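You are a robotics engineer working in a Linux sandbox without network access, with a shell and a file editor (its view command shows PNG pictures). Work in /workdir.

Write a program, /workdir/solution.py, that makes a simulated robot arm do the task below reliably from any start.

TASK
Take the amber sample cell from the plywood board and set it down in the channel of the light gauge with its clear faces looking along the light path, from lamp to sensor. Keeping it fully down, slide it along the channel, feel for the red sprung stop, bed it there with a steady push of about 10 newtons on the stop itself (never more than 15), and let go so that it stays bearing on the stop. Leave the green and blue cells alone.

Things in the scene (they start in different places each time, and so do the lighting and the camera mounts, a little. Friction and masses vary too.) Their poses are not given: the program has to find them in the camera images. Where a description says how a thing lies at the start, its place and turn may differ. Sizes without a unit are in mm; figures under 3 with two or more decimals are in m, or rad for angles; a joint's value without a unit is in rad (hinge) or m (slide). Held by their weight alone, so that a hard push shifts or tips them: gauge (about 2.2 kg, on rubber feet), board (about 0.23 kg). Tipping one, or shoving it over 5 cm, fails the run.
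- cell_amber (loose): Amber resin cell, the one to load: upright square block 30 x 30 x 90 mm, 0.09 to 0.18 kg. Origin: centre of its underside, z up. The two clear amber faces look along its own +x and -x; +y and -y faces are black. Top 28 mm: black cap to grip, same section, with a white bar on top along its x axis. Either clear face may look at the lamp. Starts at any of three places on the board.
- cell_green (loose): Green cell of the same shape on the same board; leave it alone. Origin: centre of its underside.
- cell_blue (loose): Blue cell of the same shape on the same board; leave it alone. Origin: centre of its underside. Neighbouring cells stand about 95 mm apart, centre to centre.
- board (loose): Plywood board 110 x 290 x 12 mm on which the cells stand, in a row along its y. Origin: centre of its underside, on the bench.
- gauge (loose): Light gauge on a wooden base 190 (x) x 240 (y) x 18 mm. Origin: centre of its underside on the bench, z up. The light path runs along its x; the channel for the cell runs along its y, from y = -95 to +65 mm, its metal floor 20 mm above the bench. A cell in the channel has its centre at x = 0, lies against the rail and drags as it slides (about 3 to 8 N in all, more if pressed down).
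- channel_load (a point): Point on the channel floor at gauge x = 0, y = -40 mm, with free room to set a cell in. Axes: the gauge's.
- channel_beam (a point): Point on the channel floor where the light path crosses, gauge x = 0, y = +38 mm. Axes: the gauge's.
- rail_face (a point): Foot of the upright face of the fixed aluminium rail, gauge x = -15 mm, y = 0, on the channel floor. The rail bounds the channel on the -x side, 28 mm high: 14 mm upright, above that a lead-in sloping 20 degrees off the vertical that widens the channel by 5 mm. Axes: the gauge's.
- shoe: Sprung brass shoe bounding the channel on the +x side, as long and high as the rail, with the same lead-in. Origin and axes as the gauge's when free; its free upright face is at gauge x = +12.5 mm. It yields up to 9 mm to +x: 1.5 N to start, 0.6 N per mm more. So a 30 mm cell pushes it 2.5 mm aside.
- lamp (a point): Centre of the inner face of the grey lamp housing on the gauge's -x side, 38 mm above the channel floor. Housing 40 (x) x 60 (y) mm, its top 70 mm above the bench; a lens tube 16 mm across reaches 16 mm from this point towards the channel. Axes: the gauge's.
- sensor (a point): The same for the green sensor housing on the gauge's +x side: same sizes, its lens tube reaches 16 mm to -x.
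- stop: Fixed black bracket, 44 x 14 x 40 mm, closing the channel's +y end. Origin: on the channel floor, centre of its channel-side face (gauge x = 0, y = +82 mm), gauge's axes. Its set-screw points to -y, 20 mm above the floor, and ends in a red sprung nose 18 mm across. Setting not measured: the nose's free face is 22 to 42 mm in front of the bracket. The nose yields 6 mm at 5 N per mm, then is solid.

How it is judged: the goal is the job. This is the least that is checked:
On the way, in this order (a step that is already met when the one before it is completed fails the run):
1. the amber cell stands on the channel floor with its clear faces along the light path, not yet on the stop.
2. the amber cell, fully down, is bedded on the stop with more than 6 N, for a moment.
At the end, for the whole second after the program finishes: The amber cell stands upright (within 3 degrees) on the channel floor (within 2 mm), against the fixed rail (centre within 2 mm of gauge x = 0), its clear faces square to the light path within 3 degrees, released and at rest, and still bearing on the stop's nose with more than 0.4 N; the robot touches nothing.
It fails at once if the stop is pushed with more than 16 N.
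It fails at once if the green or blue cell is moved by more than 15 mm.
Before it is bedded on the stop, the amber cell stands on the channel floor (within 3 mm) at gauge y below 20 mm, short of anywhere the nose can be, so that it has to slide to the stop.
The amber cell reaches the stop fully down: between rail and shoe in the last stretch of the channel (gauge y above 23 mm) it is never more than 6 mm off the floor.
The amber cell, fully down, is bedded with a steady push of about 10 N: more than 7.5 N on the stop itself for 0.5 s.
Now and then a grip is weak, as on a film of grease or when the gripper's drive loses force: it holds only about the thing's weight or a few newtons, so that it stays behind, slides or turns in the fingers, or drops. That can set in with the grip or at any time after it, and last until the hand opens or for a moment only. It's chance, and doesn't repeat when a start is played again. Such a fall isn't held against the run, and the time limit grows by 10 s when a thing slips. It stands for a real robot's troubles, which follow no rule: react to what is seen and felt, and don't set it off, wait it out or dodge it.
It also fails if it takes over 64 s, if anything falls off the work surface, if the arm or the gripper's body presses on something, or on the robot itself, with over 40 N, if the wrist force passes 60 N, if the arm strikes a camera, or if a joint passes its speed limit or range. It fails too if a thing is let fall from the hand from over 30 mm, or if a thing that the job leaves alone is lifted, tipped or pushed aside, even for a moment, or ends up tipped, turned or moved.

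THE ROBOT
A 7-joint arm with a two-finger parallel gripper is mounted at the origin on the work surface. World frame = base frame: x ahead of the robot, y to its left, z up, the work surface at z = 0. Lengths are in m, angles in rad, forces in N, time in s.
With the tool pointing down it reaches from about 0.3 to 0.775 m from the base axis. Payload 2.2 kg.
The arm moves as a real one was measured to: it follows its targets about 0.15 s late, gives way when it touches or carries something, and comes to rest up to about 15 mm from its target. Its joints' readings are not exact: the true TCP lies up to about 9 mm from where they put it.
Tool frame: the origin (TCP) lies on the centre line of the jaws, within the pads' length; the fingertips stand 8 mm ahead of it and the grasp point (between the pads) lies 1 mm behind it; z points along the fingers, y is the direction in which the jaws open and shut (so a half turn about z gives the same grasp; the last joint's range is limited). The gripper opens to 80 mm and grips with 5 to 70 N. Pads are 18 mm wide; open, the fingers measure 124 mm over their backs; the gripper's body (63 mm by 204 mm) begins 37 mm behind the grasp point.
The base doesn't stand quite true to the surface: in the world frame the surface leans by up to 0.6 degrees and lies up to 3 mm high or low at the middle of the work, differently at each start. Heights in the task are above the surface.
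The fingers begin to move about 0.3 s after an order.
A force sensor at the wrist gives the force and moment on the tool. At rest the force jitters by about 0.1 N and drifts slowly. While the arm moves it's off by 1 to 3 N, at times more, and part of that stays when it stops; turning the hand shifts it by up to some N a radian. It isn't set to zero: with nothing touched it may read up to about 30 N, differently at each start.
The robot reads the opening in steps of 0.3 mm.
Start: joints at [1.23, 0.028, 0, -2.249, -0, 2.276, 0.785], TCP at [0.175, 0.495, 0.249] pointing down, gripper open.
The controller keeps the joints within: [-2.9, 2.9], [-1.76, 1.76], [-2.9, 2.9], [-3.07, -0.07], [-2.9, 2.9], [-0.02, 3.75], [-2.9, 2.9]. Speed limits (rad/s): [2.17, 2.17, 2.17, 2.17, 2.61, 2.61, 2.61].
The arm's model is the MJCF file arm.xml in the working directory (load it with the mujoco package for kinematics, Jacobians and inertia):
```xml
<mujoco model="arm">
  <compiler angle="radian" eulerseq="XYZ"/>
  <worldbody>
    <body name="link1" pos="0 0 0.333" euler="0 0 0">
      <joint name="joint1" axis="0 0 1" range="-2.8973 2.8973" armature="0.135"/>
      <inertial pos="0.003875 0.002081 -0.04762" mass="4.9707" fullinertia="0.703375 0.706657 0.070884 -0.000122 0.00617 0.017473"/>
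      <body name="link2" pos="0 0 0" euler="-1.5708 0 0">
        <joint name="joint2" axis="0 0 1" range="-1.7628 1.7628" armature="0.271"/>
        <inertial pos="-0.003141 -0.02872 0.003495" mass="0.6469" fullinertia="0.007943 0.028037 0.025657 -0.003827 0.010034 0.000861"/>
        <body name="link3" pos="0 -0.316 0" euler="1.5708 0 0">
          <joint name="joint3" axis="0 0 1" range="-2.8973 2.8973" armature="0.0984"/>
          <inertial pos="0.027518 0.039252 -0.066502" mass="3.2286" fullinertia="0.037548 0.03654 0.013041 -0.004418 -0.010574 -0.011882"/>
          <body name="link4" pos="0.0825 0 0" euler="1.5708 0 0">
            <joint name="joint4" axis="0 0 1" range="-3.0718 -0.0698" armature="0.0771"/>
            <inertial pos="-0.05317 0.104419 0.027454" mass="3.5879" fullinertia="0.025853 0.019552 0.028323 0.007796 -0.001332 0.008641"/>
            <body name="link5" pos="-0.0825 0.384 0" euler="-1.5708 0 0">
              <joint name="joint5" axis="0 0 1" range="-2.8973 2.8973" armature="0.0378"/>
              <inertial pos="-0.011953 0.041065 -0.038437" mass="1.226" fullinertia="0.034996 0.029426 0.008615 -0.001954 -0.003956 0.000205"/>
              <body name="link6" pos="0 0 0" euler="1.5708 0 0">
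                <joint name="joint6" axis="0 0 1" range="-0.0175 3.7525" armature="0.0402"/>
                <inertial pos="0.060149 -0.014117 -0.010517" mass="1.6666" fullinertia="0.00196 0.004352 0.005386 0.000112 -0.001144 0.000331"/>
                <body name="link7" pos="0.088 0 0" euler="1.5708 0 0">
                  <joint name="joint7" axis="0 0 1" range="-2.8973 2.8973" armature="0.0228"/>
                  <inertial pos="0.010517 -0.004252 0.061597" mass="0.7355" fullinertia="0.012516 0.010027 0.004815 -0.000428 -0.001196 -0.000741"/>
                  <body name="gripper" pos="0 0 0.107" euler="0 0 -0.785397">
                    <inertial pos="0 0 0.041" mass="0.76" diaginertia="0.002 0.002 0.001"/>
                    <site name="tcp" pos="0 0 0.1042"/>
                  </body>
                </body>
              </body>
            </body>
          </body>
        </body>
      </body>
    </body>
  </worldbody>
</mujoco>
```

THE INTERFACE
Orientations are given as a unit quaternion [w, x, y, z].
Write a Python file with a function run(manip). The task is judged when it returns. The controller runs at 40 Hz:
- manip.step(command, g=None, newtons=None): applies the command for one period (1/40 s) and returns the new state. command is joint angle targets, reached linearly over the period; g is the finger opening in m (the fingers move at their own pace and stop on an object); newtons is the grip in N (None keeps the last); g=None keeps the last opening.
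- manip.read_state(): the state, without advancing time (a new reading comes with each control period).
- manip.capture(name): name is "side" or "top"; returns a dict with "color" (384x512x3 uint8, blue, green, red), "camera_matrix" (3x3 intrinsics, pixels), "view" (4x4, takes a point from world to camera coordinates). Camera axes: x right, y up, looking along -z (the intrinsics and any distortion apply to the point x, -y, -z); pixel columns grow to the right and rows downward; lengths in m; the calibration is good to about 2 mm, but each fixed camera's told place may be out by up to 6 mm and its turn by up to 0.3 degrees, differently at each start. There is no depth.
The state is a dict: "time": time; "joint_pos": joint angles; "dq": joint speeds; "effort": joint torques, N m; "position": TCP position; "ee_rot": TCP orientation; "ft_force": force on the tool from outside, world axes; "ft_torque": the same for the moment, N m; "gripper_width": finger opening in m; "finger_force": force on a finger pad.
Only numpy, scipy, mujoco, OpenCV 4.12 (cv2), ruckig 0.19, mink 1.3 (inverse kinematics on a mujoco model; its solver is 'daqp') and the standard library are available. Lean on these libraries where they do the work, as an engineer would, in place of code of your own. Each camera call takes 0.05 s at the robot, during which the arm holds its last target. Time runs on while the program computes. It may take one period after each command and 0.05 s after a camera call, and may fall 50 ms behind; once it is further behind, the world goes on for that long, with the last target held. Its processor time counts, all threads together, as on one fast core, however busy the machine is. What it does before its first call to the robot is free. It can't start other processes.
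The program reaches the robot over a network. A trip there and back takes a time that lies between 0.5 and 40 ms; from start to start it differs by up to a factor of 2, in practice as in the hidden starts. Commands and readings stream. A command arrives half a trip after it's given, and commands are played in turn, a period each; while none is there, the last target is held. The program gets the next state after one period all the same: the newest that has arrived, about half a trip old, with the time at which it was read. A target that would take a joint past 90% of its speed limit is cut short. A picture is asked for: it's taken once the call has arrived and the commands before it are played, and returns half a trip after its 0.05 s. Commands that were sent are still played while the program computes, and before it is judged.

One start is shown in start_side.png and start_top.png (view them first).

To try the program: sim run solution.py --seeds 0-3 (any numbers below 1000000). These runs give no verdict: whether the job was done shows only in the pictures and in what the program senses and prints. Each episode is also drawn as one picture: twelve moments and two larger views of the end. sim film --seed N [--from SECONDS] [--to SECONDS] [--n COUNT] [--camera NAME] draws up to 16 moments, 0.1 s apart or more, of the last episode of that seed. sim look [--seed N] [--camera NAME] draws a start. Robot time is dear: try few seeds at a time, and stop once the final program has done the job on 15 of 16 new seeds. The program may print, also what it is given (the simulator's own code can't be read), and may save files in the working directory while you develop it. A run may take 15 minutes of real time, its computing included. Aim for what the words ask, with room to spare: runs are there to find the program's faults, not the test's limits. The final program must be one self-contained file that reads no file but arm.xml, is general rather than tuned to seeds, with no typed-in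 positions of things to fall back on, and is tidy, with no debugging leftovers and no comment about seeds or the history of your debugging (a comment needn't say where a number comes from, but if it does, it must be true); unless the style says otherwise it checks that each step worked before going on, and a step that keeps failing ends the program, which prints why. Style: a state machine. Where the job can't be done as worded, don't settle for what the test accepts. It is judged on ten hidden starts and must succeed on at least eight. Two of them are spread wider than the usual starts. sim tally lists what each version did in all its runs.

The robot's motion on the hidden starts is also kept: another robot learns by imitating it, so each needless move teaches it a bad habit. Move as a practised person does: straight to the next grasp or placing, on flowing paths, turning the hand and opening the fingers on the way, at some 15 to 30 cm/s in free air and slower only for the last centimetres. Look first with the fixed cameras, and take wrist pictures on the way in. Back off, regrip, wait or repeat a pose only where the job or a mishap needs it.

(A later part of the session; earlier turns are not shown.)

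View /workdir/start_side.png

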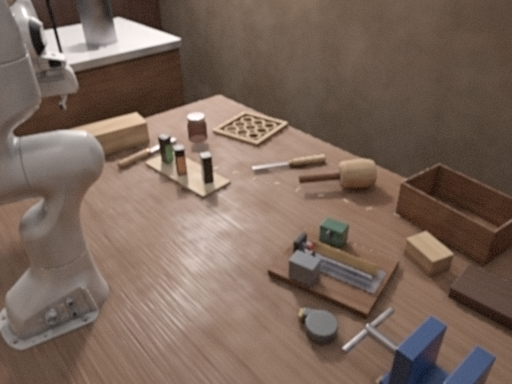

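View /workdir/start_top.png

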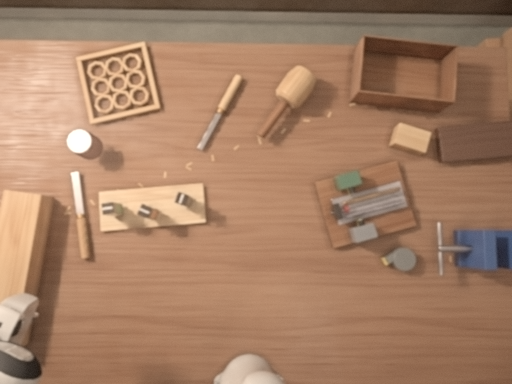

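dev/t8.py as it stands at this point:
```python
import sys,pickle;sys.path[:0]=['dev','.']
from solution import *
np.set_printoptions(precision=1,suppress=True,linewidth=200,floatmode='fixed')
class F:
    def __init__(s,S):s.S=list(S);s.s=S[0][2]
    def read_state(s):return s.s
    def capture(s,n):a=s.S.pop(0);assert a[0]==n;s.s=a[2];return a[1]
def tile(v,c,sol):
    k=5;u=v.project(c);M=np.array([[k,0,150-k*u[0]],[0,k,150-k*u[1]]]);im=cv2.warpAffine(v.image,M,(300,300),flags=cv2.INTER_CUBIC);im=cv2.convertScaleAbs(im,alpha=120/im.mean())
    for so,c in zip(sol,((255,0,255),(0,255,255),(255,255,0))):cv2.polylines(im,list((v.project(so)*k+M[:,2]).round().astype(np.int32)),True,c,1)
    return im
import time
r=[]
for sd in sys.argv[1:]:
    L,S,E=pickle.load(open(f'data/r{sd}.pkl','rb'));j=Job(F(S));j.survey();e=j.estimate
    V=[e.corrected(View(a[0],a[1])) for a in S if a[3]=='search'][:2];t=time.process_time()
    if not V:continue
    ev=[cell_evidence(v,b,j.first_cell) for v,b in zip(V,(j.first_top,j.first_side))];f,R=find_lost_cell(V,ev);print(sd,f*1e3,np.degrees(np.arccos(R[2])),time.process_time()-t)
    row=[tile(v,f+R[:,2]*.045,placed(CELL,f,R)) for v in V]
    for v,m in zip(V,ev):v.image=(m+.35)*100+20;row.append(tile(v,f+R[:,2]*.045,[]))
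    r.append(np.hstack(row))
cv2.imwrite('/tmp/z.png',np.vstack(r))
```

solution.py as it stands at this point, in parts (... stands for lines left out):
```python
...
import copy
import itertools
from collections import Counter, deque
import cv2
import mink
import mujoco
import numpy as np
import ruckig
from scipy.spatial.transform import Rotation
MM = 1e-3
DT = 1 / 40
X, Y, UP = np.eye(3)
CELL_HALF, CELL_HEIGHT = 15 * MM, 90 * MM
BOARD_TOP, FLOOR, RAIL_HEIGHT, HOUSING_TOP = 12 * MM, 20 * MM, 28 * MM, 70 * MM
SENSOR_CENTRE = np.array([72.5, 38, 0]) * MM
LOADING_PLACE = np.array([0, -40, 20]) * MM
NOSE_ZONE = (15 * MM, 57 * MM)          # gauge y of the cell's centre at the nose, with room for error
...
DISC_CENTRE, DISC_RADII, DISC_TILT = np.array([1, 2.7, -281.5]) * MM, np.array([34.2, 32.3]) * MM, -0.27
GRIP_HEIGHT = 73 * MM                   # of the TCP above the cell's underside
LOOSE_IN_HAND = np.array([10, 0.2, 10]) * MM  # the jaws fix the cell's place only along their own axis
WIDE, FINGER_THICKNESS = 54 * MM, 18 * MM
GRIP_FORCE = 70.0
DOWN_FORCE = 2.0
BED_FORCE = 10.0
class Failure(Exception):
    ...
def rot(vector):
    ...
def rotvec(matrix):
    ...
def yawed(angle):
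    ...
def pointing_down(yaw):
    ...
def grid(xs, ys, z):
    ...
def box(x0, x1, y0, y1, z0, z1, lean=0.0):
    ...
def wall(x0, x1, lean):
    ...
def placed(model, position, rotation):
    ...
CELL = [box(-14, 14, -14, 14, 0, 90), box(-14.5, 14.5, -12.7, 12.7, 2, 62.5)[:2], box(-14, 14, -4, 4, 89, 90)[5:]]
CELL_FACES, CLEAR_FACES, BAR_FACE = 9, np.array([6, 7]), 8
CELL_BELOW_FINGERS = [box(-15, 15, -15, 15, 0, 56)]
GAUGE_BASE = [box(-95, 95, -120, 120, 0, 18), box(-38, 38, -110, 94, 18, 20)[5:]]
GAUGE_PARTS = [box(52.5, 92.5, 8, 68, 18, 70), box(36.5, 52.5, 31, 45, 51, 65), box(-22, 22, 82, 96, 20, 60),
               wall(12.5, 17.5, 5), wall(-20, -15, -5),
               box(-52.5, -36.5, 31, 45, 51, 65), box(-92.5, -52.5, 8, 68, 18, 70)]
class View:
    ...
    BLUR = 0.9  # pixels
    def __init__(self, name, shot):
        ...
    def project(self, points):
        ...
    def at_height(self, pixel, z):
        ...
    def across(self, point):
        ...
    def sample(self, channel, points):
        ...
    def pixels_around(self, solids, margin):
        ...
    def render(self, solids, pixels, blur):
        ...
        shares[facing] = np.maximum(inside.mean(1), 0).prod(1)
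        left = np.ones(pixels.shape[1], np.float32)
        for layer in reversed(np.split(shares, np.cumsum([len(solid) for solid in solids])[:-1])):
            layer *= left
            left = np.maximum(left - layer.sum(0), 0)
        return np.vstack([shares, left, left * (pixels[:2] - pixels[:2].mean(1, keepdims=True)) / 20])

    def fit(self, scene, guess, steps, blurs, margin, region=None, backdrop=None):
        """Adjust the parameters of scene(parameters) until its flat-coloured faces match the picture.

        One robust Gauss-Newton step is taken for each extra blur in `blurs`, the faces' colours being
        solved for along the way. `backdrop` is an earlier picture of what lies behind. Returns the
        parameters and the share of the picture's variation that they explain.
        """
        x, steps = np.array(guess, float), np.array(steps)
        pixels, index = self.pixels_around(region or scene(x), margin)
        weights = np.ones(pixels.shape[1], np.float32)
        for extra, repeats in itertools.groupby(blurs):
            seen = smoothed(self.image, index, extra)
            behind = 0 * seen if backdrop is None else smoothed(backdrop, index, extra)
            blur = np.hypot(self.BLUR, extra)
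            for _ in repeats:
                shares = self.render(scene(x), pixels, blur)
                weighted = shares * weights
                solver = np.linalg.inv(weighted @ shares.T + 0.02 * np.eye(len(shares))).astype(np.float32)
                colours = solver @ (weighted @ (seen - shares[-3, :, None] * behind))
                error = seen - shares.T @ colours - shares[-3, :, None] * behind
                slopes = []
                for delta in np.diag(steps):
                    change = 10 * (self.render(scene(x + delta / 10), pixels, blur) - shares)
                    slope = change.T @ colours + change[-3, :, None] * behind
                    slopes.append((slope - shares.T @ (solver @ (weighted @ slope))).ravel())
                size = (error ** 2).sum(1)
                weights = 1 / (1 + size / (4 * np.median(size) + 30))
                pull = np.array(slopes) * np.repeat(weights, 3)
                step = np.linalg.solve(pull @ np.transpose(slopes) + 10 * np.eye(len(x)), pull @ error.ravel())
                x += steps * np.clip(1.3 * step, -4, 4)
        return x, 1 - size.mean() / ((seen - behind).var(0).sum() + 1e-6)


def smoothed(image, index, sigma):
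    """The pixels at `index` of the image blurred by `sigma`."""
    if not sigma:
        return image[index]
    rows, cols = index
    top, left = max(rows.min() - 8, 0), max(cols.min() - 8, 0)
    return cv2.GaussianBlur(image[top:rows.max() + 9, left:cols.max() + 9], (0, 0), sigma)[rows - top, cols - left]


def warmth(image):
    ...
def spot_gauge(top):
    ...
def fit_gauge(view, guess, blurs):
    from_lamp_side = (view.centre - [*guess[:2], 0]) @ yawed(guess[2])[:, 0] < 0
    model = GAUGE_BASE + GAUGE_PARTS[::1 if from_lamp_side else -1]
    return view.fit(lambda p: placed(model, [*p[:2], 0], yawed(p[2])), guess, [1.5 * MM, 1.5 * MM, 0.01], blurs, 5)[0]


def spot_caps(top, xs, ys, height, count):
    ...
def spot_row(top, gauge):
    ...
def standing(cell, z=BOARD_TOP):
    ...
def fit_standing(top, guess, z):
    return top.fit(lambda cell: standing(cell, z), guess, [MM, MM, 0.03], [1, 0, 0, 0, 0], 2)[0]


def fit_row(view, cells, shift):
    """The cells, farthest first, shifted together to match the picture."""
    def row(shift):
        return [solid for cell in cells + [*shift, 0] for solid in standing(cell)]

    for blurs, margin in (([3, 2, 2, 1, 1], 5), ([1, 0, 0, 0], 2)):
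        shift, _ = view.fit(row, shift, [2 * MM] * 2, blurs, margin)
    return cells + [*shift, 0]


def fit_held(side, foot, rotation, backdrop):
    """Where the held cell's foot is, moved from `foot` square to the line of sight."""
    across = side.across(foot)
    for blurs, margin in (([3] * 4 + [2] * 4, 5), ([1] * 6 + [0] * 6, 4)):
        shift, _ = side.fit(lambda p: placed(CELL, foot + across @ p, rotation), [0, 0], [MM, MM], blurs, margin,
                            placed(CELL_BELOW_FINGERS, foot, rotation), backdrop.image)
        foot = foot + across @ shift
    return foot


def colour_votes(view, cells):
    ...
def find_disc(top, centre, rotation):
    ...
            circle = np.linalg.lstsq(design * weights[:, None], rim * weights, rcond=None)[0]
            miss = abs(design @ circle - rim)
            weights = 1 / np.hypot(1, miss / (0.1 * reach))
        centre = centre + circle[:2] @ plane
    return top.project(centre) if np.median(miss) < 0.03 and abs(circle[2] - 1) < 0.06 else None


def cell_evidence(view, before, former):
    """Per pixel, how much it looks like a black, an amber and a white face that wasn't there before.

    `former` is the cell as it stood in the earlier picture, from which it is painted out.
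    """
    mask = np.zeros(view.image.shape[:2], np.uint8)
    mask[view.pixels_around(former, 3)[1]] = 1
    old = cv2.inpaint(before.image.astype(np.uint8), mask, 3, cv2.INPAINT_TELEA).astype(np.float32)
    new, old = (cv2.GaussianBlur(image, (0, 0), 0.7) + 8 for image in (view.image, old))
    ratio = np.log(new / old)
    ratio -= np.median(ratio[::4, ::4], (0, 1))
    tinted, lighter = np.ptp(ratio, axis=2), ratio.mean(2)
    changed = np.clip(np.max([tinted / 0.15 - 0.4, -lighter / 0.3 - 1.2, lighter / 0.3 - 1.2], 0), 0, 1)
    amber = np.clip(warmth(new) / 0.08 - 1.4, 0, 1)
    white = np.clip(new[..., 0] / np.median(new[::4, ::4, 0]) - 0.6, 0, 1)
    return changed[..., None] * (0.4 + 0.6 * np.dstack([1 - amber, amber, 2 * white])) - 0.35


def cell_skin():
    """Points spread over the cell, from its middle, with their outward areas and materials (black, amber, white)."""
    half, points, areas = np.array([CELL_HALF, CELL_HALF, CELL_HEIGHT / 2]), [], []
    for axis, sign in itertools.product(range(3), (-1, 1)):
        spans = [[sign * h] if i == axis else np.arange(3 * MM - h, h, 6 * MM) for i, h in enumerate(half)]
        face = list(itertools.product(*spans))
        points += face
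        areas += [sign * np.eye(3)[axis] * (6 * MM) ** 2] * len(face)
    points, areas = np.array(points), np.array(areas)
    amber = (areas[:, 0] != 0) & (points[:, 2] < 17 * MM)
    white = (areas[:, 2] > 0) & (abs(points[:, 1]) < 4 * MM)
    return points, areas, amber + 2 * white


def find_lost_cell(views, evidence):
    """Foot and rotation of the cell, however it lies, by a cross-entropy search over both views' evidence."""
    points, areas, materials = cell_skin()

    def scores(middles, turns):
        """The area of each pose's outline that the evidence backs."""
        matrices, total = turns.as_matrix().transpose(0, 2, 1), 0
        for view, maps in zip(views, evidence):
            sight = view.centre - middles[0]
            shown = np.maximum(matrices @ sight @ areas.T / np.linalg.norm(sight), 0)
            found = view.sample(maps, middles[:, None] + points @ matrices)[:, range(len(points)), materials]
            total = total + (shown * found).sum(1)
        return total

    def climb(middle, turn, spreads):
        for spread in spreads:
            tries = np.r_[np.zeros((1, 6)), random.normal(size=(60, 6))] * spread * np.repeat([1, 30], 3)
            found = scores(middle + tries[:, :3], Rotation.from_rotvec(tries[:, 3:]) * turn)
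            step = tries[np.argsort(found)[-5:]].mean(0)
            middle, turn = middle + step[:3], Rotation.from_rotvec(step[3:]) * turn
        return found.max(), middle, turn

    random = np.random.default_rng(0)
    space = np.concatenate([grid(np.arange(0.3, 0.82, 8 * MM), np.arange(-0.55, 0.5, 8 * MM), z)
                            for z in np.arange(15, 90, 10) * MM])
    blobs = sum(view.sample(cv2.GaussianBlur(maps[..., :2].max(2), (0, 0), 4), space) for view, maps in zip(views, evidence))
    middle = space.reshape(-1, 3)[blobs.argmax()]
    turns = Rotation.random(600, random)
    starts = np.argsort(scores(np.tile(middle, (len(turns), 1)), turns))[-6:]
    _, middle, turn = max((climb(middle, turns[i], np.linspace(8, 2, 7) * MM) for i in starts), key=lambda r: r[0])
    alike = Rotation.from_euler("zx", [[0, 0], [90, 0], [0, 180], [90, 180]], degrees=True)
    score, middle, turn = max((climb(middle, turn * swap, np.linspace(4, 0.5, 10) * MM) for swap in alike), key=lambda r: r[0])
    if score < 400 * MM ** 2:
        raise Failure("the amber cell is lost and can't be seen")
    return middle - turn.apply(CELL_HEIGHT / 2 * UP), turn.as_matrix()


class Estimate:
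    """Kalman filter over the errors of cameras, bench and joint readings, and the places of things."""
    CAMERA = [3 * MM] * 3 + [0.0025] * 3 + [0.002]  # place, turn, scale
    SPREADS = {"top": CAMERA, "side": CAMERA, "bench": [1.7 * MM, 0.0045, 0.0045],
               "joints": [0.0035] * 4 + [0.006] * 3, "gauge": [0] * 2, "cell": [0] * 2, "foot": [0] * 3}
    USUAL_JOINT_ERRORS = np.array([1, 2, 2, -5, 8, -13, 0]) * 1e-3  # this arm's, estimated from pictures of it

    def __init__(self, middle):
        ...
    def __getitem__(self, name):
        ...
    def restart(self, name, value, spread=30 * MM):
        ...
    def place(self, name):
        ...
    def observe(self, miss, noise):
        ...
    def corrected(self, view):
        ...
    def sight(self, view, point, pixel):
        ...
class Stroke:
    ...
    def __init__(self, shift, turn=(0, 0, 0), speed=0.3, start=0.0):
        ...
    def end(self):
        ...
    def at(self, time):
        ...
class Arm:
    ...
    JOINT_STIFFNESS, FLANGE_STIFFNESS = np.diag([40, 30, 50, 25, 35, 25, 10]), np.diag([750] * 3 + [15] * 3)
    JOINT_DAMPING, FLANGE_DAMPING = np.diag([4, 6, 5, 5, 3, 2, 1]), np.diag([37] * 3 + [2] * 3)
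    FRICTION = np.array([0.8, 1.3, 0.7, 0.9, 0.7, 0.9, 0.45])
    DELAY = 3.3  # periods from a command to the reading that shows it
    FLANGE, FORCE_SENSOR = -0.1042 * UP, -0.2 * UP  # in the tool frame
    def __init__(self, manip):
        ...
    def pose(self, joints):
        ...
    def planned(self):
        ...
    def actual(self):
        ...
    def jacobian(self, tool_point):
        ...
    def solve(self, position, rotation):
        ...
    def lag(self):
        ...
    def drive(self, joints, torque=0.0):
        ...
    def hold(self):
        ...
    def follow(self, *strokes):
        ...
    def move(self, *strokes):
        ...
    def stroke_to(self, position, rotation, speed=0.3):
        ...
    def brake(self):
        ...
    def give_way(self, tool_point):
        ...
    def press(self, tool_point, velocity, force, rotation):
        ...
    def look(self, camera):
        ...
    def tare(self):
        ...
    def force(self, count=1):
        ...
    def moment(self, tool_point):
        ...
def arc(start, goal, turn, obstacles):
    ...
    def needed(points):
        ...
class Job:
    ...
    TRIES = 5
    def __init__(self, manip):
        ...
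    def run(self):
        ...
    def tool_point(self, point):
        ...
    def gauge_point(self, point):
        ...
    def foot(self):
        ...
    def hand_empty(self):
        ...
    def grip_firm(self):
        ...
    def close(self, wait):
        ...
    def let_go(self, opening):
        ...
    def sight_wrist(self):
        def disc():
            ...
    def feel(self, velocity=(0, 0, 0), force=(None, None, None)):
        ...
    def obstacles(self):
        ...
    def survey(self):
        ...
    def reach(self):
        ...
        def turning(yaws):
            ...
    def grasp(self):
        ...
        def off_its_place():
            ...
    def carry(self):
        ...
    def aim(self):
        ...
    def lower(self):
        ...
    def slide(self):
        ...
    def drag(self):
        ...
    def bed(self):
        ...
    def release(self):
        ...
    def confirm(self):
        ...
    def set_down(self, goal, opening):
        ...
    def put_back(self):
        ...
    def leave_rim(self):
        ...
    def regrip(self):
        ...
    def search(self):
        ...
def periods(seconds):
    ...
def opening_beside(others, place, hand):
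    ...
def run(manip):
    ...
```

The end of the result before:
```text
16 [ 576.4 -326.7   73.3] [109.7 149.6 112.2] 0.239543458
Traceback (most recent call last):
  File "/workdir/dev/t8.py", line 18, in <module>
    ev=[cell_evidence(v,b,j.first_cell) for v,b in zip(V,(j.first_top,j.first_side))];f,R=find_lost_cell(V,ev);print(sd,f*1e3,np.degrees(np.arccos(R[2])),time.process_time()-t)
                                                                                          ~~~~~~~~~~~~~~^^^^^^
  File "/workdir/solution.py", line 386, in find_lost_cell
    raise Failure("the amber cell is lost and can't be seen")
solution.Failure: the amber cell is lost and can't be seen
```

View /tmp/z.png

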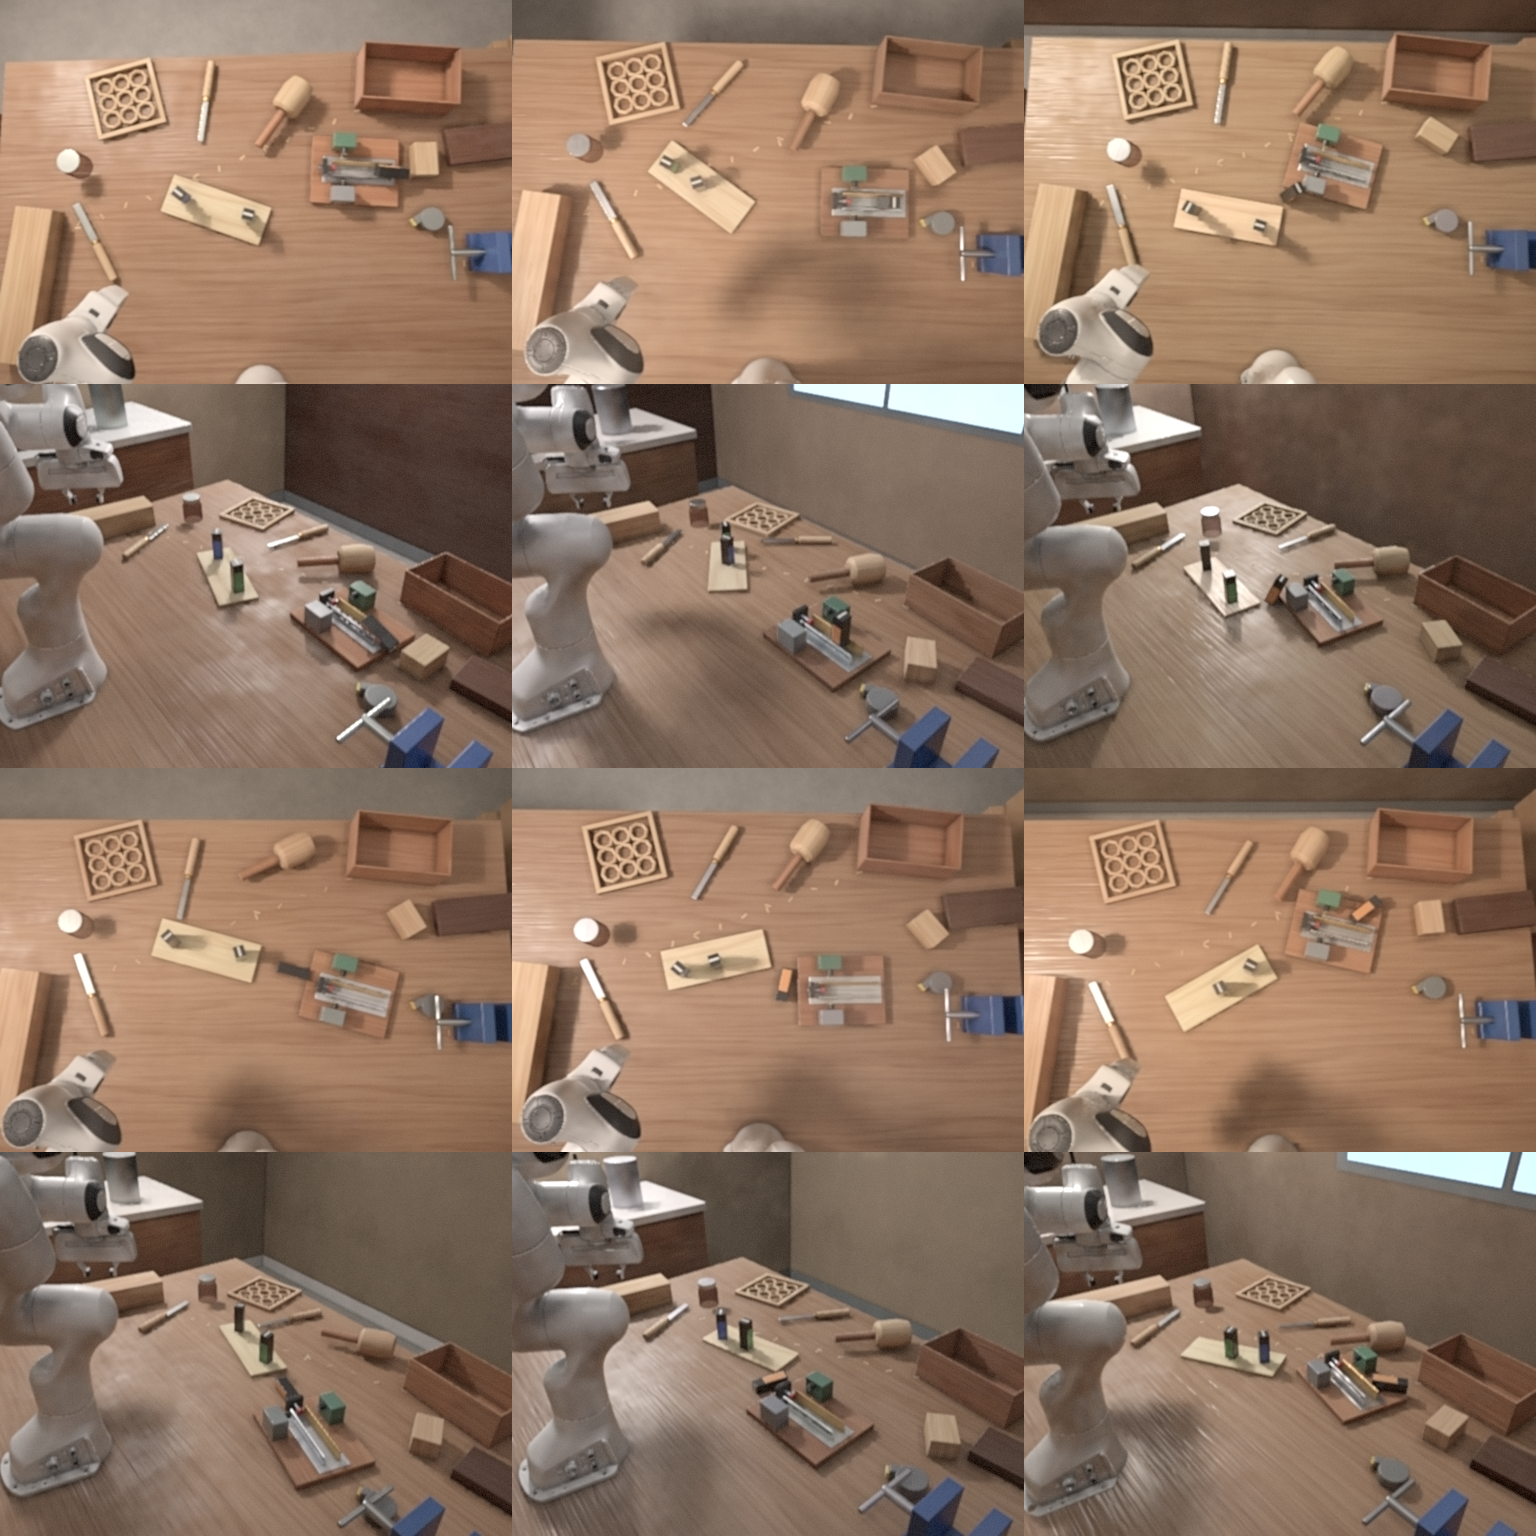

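```bash
cd /workdir; python3 - <<'E'
s=open('dev/a_vision.py').read()
s=s.replace('''    blobs = sum(view.sample(cv2.GaussianBlur(maps[..., :2].max(2), (0, 0), 4), space) for view, maps in zip(views, evidence))
    middle = space.reshape(-1, 3)[blobs.argmax()]
''','''    blobs = [view.sample(cv2.GaussianBlur(maps[..., :2].max(2) + 0.4, (0, 0), 4), space)
             for view, maps in zip(views, evidence)]
    middle = space.reshape(-1, 3)[np.prod(blobs, 0).argmax()]
''')
open('dev/a_vision.py','w').write(s)
E
cat dev/a_vision.py dev/b_arm.py dev/c_job.py | sed 's/    if score < 400 \* MM \*\* 2:/    print(score*1e6)\n    if 0:/' > solution.py
OMP_NUM_THREADS=1 OPENBLAS_NUM_THREADS=1 python3 dev/t8.py 16 17 18 19 20 21
```

View /tmp/z.png

```text
2892.2598693440223
16 [ 576.4 -326.7   73.3] [109.7 149.6 112.2] 0.230118893
222.53103652656648
17 [ 483.1 -328.8   36.5] [99.5 78.5 15.0] 0.22588555099999996
1731.107868883321
18 [501.2 -38.9  78.6] [ 96.0 100.5 167.8] 0.2173741950000001
1618.902337507392
19 [516.2 -80.6  13.6] [83.1 10.4 82.2] 0.23941870499999984
1302.0634909277212
20 [485.3 -93.2  21.9] [169.8  93.7  99.5] 0.21716266600000012
324.76079328687996
21 [ 695.9 -297.4   22.1] [86.8 20.1 70.2] 0.228061839
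```

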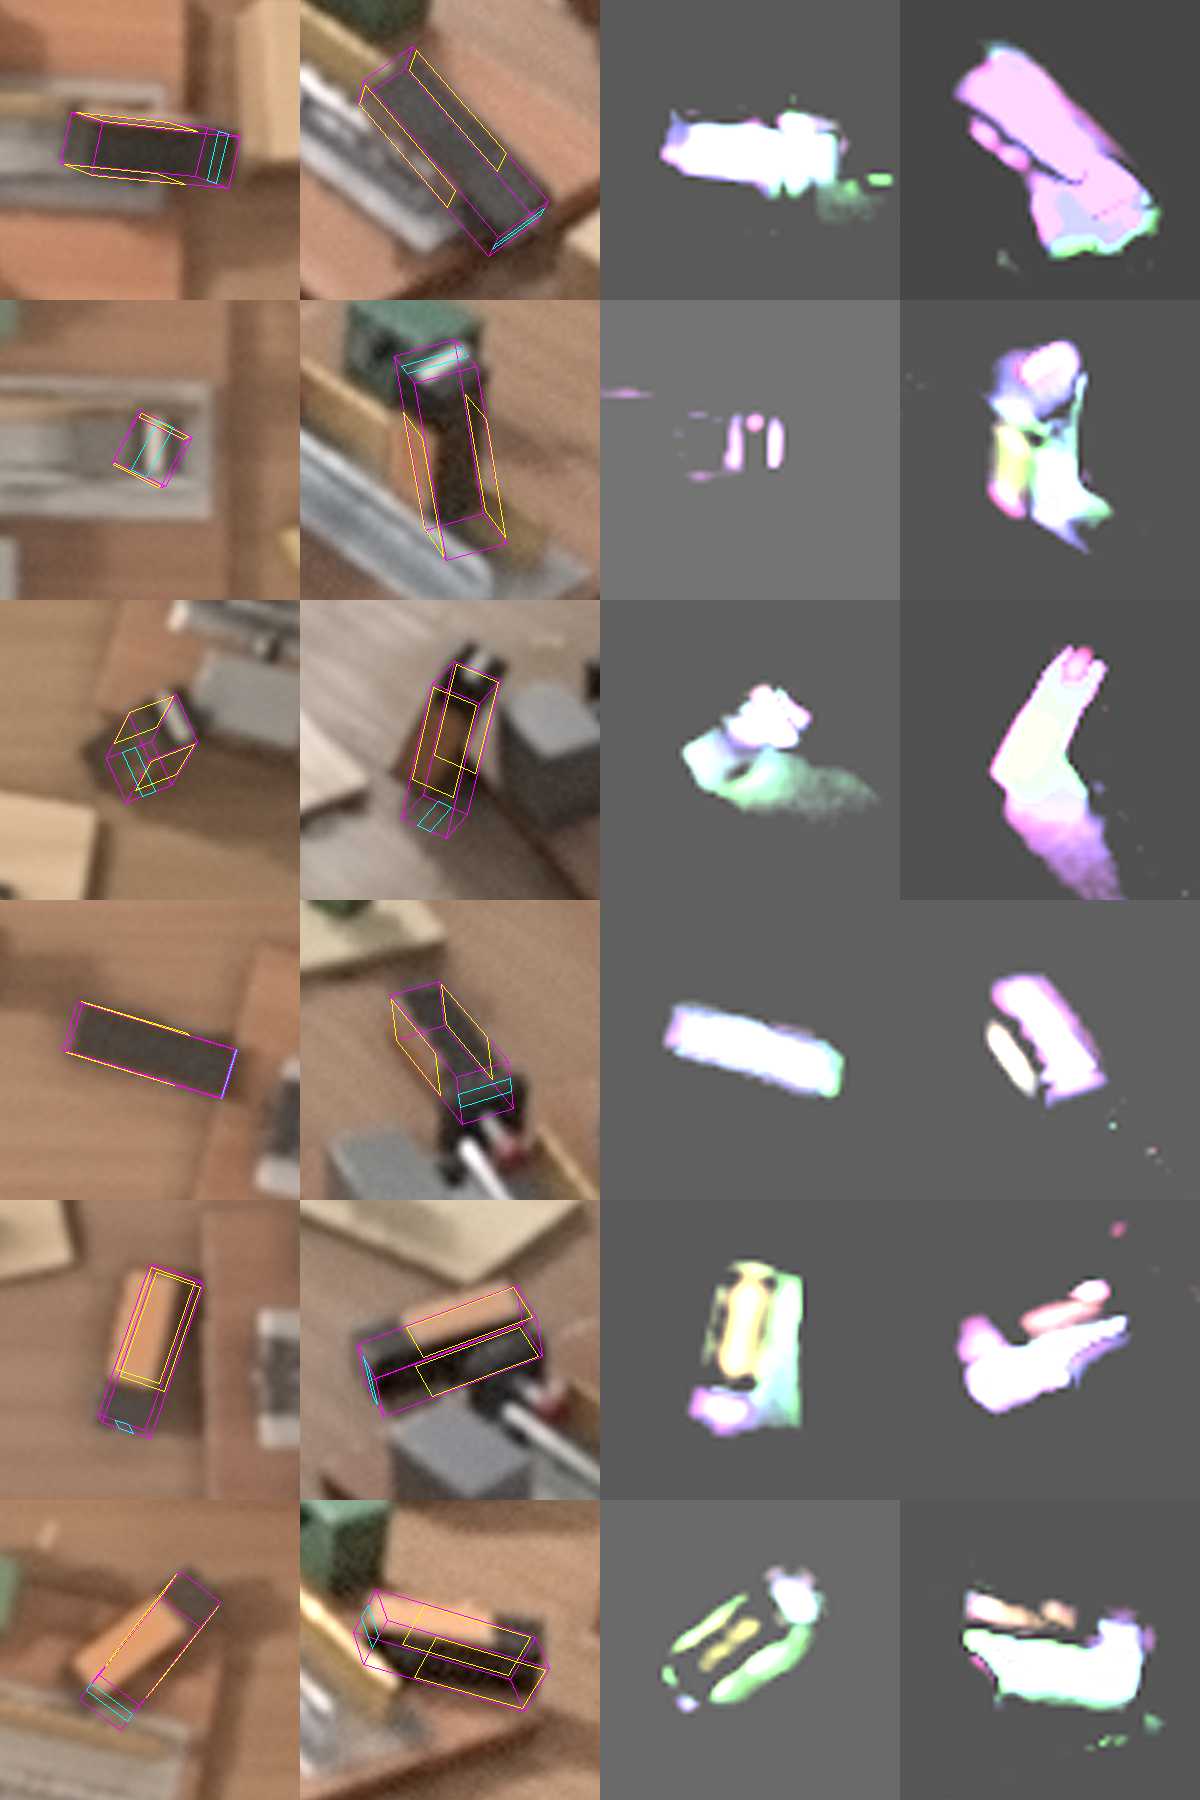

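```bash
cd /workdir; python3 - <<'E'
s=open('dev/a_vision.py').read()
a=s.index("    def fit(self");b=s.index("def smoothed")
s=s[:a].rstrip()+'''

    def fit_terms(self, scene, x, steps, blurs, pixels, index, backdrop):
        """For each blur, yield this view's robust Gauss-Newton terms at `x`, which the caller updates in place."""
        weights = np.ones(pixels.shape[1], np.float32)
        for extra, repeats in itertools.groupby(blurs):
            seen = smoothed(self.image, index, extra)
            behind = smoothed(backdrop.image, index, extra) if backdrop else 0 * seen
            blur = np.hypot(self.BLUR, extra)
            for _ in repeats:
                shares = self.render(scene(x), pixels, blur)
                weighted = shares * weights
                solver = np.linalg.inv(weighted @ shares.T + 0.02 * np.eye(len(shares))).astype(np.float32)
                colours = solver @ (weighted @ (seen - shares[-3, :, None] * behind))
                error = seen - shares.T @ colours - shares[-3, :, None] * behind
                slopes = []
                for delta in np.diag(steps):
                    change = 10 * (self.render(scene(x + delta / 10), pixels, blur) - shares)
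                    slope = change.T @ colours + change[-3, :, None] * behind
                    slopes.append((slope - shares.T @ (solver @ (weighted @ slope))).ravel())
                size = (error ** 2).sum(1)
                weights = 1 / (1 + size / (4 * np.median(size) + 30))
                yield (slopes * np.repeat(weights, 3)) @ np.transpose([*slopes, error.ravel()])


def fit(views, scene, guess, steps, blurs, margin, region=None, backdrops=()):
    """Adjust the parameters of scene(parameters) until its flat-coloured faces match the pictures.

    One step is taken for each extra blur in `blurs`; the faces' colours are solved for along the way.
    Only pixels around `region`, by default the whole scene, count. `backdrops` are earlier views of what lies behind.
    """
    x = np.array(guess, float)
    for terms in zip(*[view.fit_terms(scene, x, steps, blurs, *view.pixels_around(region or scene(x), margin), backdrop)
                       for view, backdrop in itertools.zip_longest(views, backdrops)]):
        total = sum(terms)
        x += np.clip(1.3 * np.linalg.solve(total[:, :-1] + 10 * np.eye(len(x)), total[:, -1]), -4, 4) * steps
    return x


'''+s[b:]
s=s.replace("view.fit(lambda p: placed(model, [*p[:2], 0], yawed(p[2])), guess, [1.5 * MM, 1.5 * MM, 0.01], blurs, 5)[0]","fit([view], lambda p: placed(model, [*p[:2], 0], yawed(p[2])), guess, [1.5 * MM, 1.5 * MM, 0.01], blurs, 5)")
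s=s.replace("top.fit(lambda cell: standing(cell, z), guess, [MM, MM, 0.03], [1, 0, 0, 0, 0], 2)[0]","fit([top], lambda cell: standing(cell, z), guess, [MM, MM, 0.03], [1, 1, 0, 0, 0, 0], 2)")
s=s.replace("shift, _ = view.fit(row,","shift = fit([view], row,")
s=s.replace('''shift, _ = side.fit(lambda p: placed(CELL, foot + across @ p, rotation), [0, 0], [MM, MM], blurs, margin,
                            placed(CELL_BELOW_FINGERS, foot, rotation), backdrop.image)''','''shift = fit([side], lambda p: placed(CELL, foot + across @ p, rotation), [0, 0], [MM, MM], blurs, margin,
                    placed(CELL_BELOW_FINGERS, foot, rotation), [backdrop])''')
a=s.index("def cell_evidence");b=s.index("def cell_skin")
s=s[:a]+'''def painted_out(view, solids):
    """The view as it would look without the solids."""
    mask, bare = np.zeros(view.image.shape[:2], np.uint8), copy.copy(view)
    mask[view.pixels_around(solids, 3)[1]] = 1
    bare.image = cv2.inpaint(view.image.astype(np.uint8), mask, 3, cv2.INPAINT_TELEA).astype(np.float32)
    return bare


def cell_evidence(view, bare):
    """Per pixel, how much better a black, an amber and a white face explain it than the bare scene or a shadow."""
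    def ramp(value, low, high):
        return np.clip((value - low) / (high - low), 0, 1)

    new, old = (cv2.GaussianBlur(image, (0, 0), 0.7) + 8 for image in (view.image, bare.image))
    ratio = np.log(new / old)
    lighter = (ratio - np.median(ratio[::4, ::4], (0, 1))).mean(2)
    warm, light = warmth(new), new / np.median(new[::4, ::4], (0, 1))
    tinted = ramp(abs(warm - warmth(old)) + 0.05 * np.minimum(lighter, 0), 0.015, 0.06)
    changed = np.max([tinted, ramp(lighter, 0.04, 0.15), ramp(lighter, -0.05, -0.8)], 0)
    black = ramp(warm, 0.2, 0.1) * ramp(light[..., 2], 1.0, 0.55)
    amber = ramp(warm, 0.11, 0.19) * ramp(light[..., 2], 0.5, 0.85)
    white = ramp(warm, 0.12, 0.06) * ramp(light[..., 0], 0.9, 1.4)
    return changed[..., None] + np.dstack([black, amber, 2 * white]) - 1


'''+s[b:]
a=s.index("def find_lost_cell");b=s.index("class Estimate")
s=s[:a]+'''def find_lost_cell(views, bares):
    """Foot and rotation of the cell, however it lies: a random search over both views, finished by fitting."""
    points, areas, materials = cell_skin()
    evidence = [cell_evidence(view, bare) for view, bare in zip(views, bares)]
    centred, random = placed(CELL, -CELL_HEIGHT / 2 * UP, np.eye(3)), np.random.default_rng(0)

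    def scores(middles, turns):
        """The area of each pose's outline that the evidence backs, less what makes it an unlikely way to rest."""
        matrices = turns.as_matrix().reshape(-1, 3, 3).transpose(0, 2, 1)
        skins = middles[:, None] + points @ matrices
        total = 0.1 * np.minimum(skins[..., 2].min(1), 0) - 0.004 * (1 - abs(matrices[..., 2]).max(1))
        total -= 0.001 * (matrices[:, 2, 2] < -0.7)
        for view, maps in zip(views, evidence):
            sight = view.centre - middles[0]
            shown = np.maximum(matrices @ sight @ areas.T / np.linalg.norm(sight), 0)
            total += (shown * view.sample(maps, skins)[:, range(len(points)), materials]).sum(1)
        return total

    def climb(middle, turn, spreads):
        for spread in spreads:
            tries = random.normal(size=(60, 6)) * spread * np.repeat([1, 30], 3)
            found = scores(middle + tries[:, :3], Rotation.from_rotvec(tries[:, 3:]) * turn)
            step = tries[np.argsort(found)[-5:]].mean(0)
            middle, turn = middle + step[:3], Rotation.from_rotvec(step[3:]) * turn
        return scores(middle[None], turn)[0], middle, turn

    def best(results):
        return max(results, key=lambda result: result[0])

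    space = np.concatenate([grid(np.arange(0.3, 0.82, 8 * MM), np.arange(-0.55, 0.5, 8 * MM), z)
                            for z in np.arange(15, 90, 10) * MM])
    blobs = [view.sample(cv2.GaussianBlur(maps[..., :2].max(2).clip(0.03), (0, 0), 4), space)
             for view, maps in zip(views, evidence)]
    middle, turns = space.reshape(-1, 3)[np.prod(blobs, 0).argmax()], Rotation.random(800, random)
    starts = np.argsort(scores(np.tile(middle, (len(turns), 1)), turns))[-8:]
    _, middle, turn = best(climb(middle, turns[i], np.linspace(9, 2, 8) * MM) for i in starts)
    same_shape = Rotation.from_euler("zx", [[0, 0], [90, 0], [0, 180], [90, 180]], degrees=True)
    score, middle, turn = best(climb(middle, turn * swap, np.linspace(5, 1, 9) * MM) for swap in same_shape)
    if score < 600 * MM ** 2:
        raise Failure("the amber cell is lost and can't be seen")
    step = fit(views, lambda p: placed(centred, middle + p[:3], rot(p[3:]) @ turn.as_matrix()), np.zeros(6),
               [MM] * 3 + [0.02] * 3, [1] * 5 + [0] * 8, 3, backdrops=bares)
    rotation = rot(step[3:]) @ turn.as_matrix()
    return middle + step[:3] - rotation[:, 2] * CELL_HEIGHT / 2, rotation


'''+s[b:]
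open('dev/a_vision.py','w').write(s)
E
cat dev/a_vision.py dev/b_arm.py dev/c_job.py | sed 's/    if score < 600 \* MM \*\* 2:/    print(score*1e6)\n    if 0:/' > solution.py
sed -i 's/ev=\[cell_evidence.*find_lost_cell(V,ev)/B=[painted_out(e.corrected(b),j.first_cell) for b in(j.first_top,j.first_side)];ev=[cell_evidence(v,b) for v,b in zip(V,B)];f,R=find_lost_cell(V,B)/; s/(m+.35)\*100+20/(m+1.5)*100/' dev/t8.py
OMP_NUM_THREADS=1 OPENBLAS_NUM_THREADS=1 python3 dev/t8.py 16 17 18 19 20 21
```

View /tmp/z.png

```text
3396.003871892355
16 [ 576.0 -326.4   67.4] [102.3 157.9 108.0] 0.30901288400000004
1024.2494351543771
17 [ 495.1 -298.2   33.8] [99.1 96.1 11.0] 0.3146750089999999
1786.500392533049
18 [490.5 -11.6   7.8] [87.8 66.7 23.4] 0.309445773
2196.9457152410705
19 [513.3 -81.8  15.4] [ 82.4 171.9  87.2] 0.2925968329999997
2286.777086421416
20 [487.6 -78.6  17.0] [ 4.3 87.1 93.1] 0.2895309680000002
1856.0286428143572
21 [ 645.0 -228.1   35.1] [ 2.8 90.8 92.7] 0.30119659200000015
```

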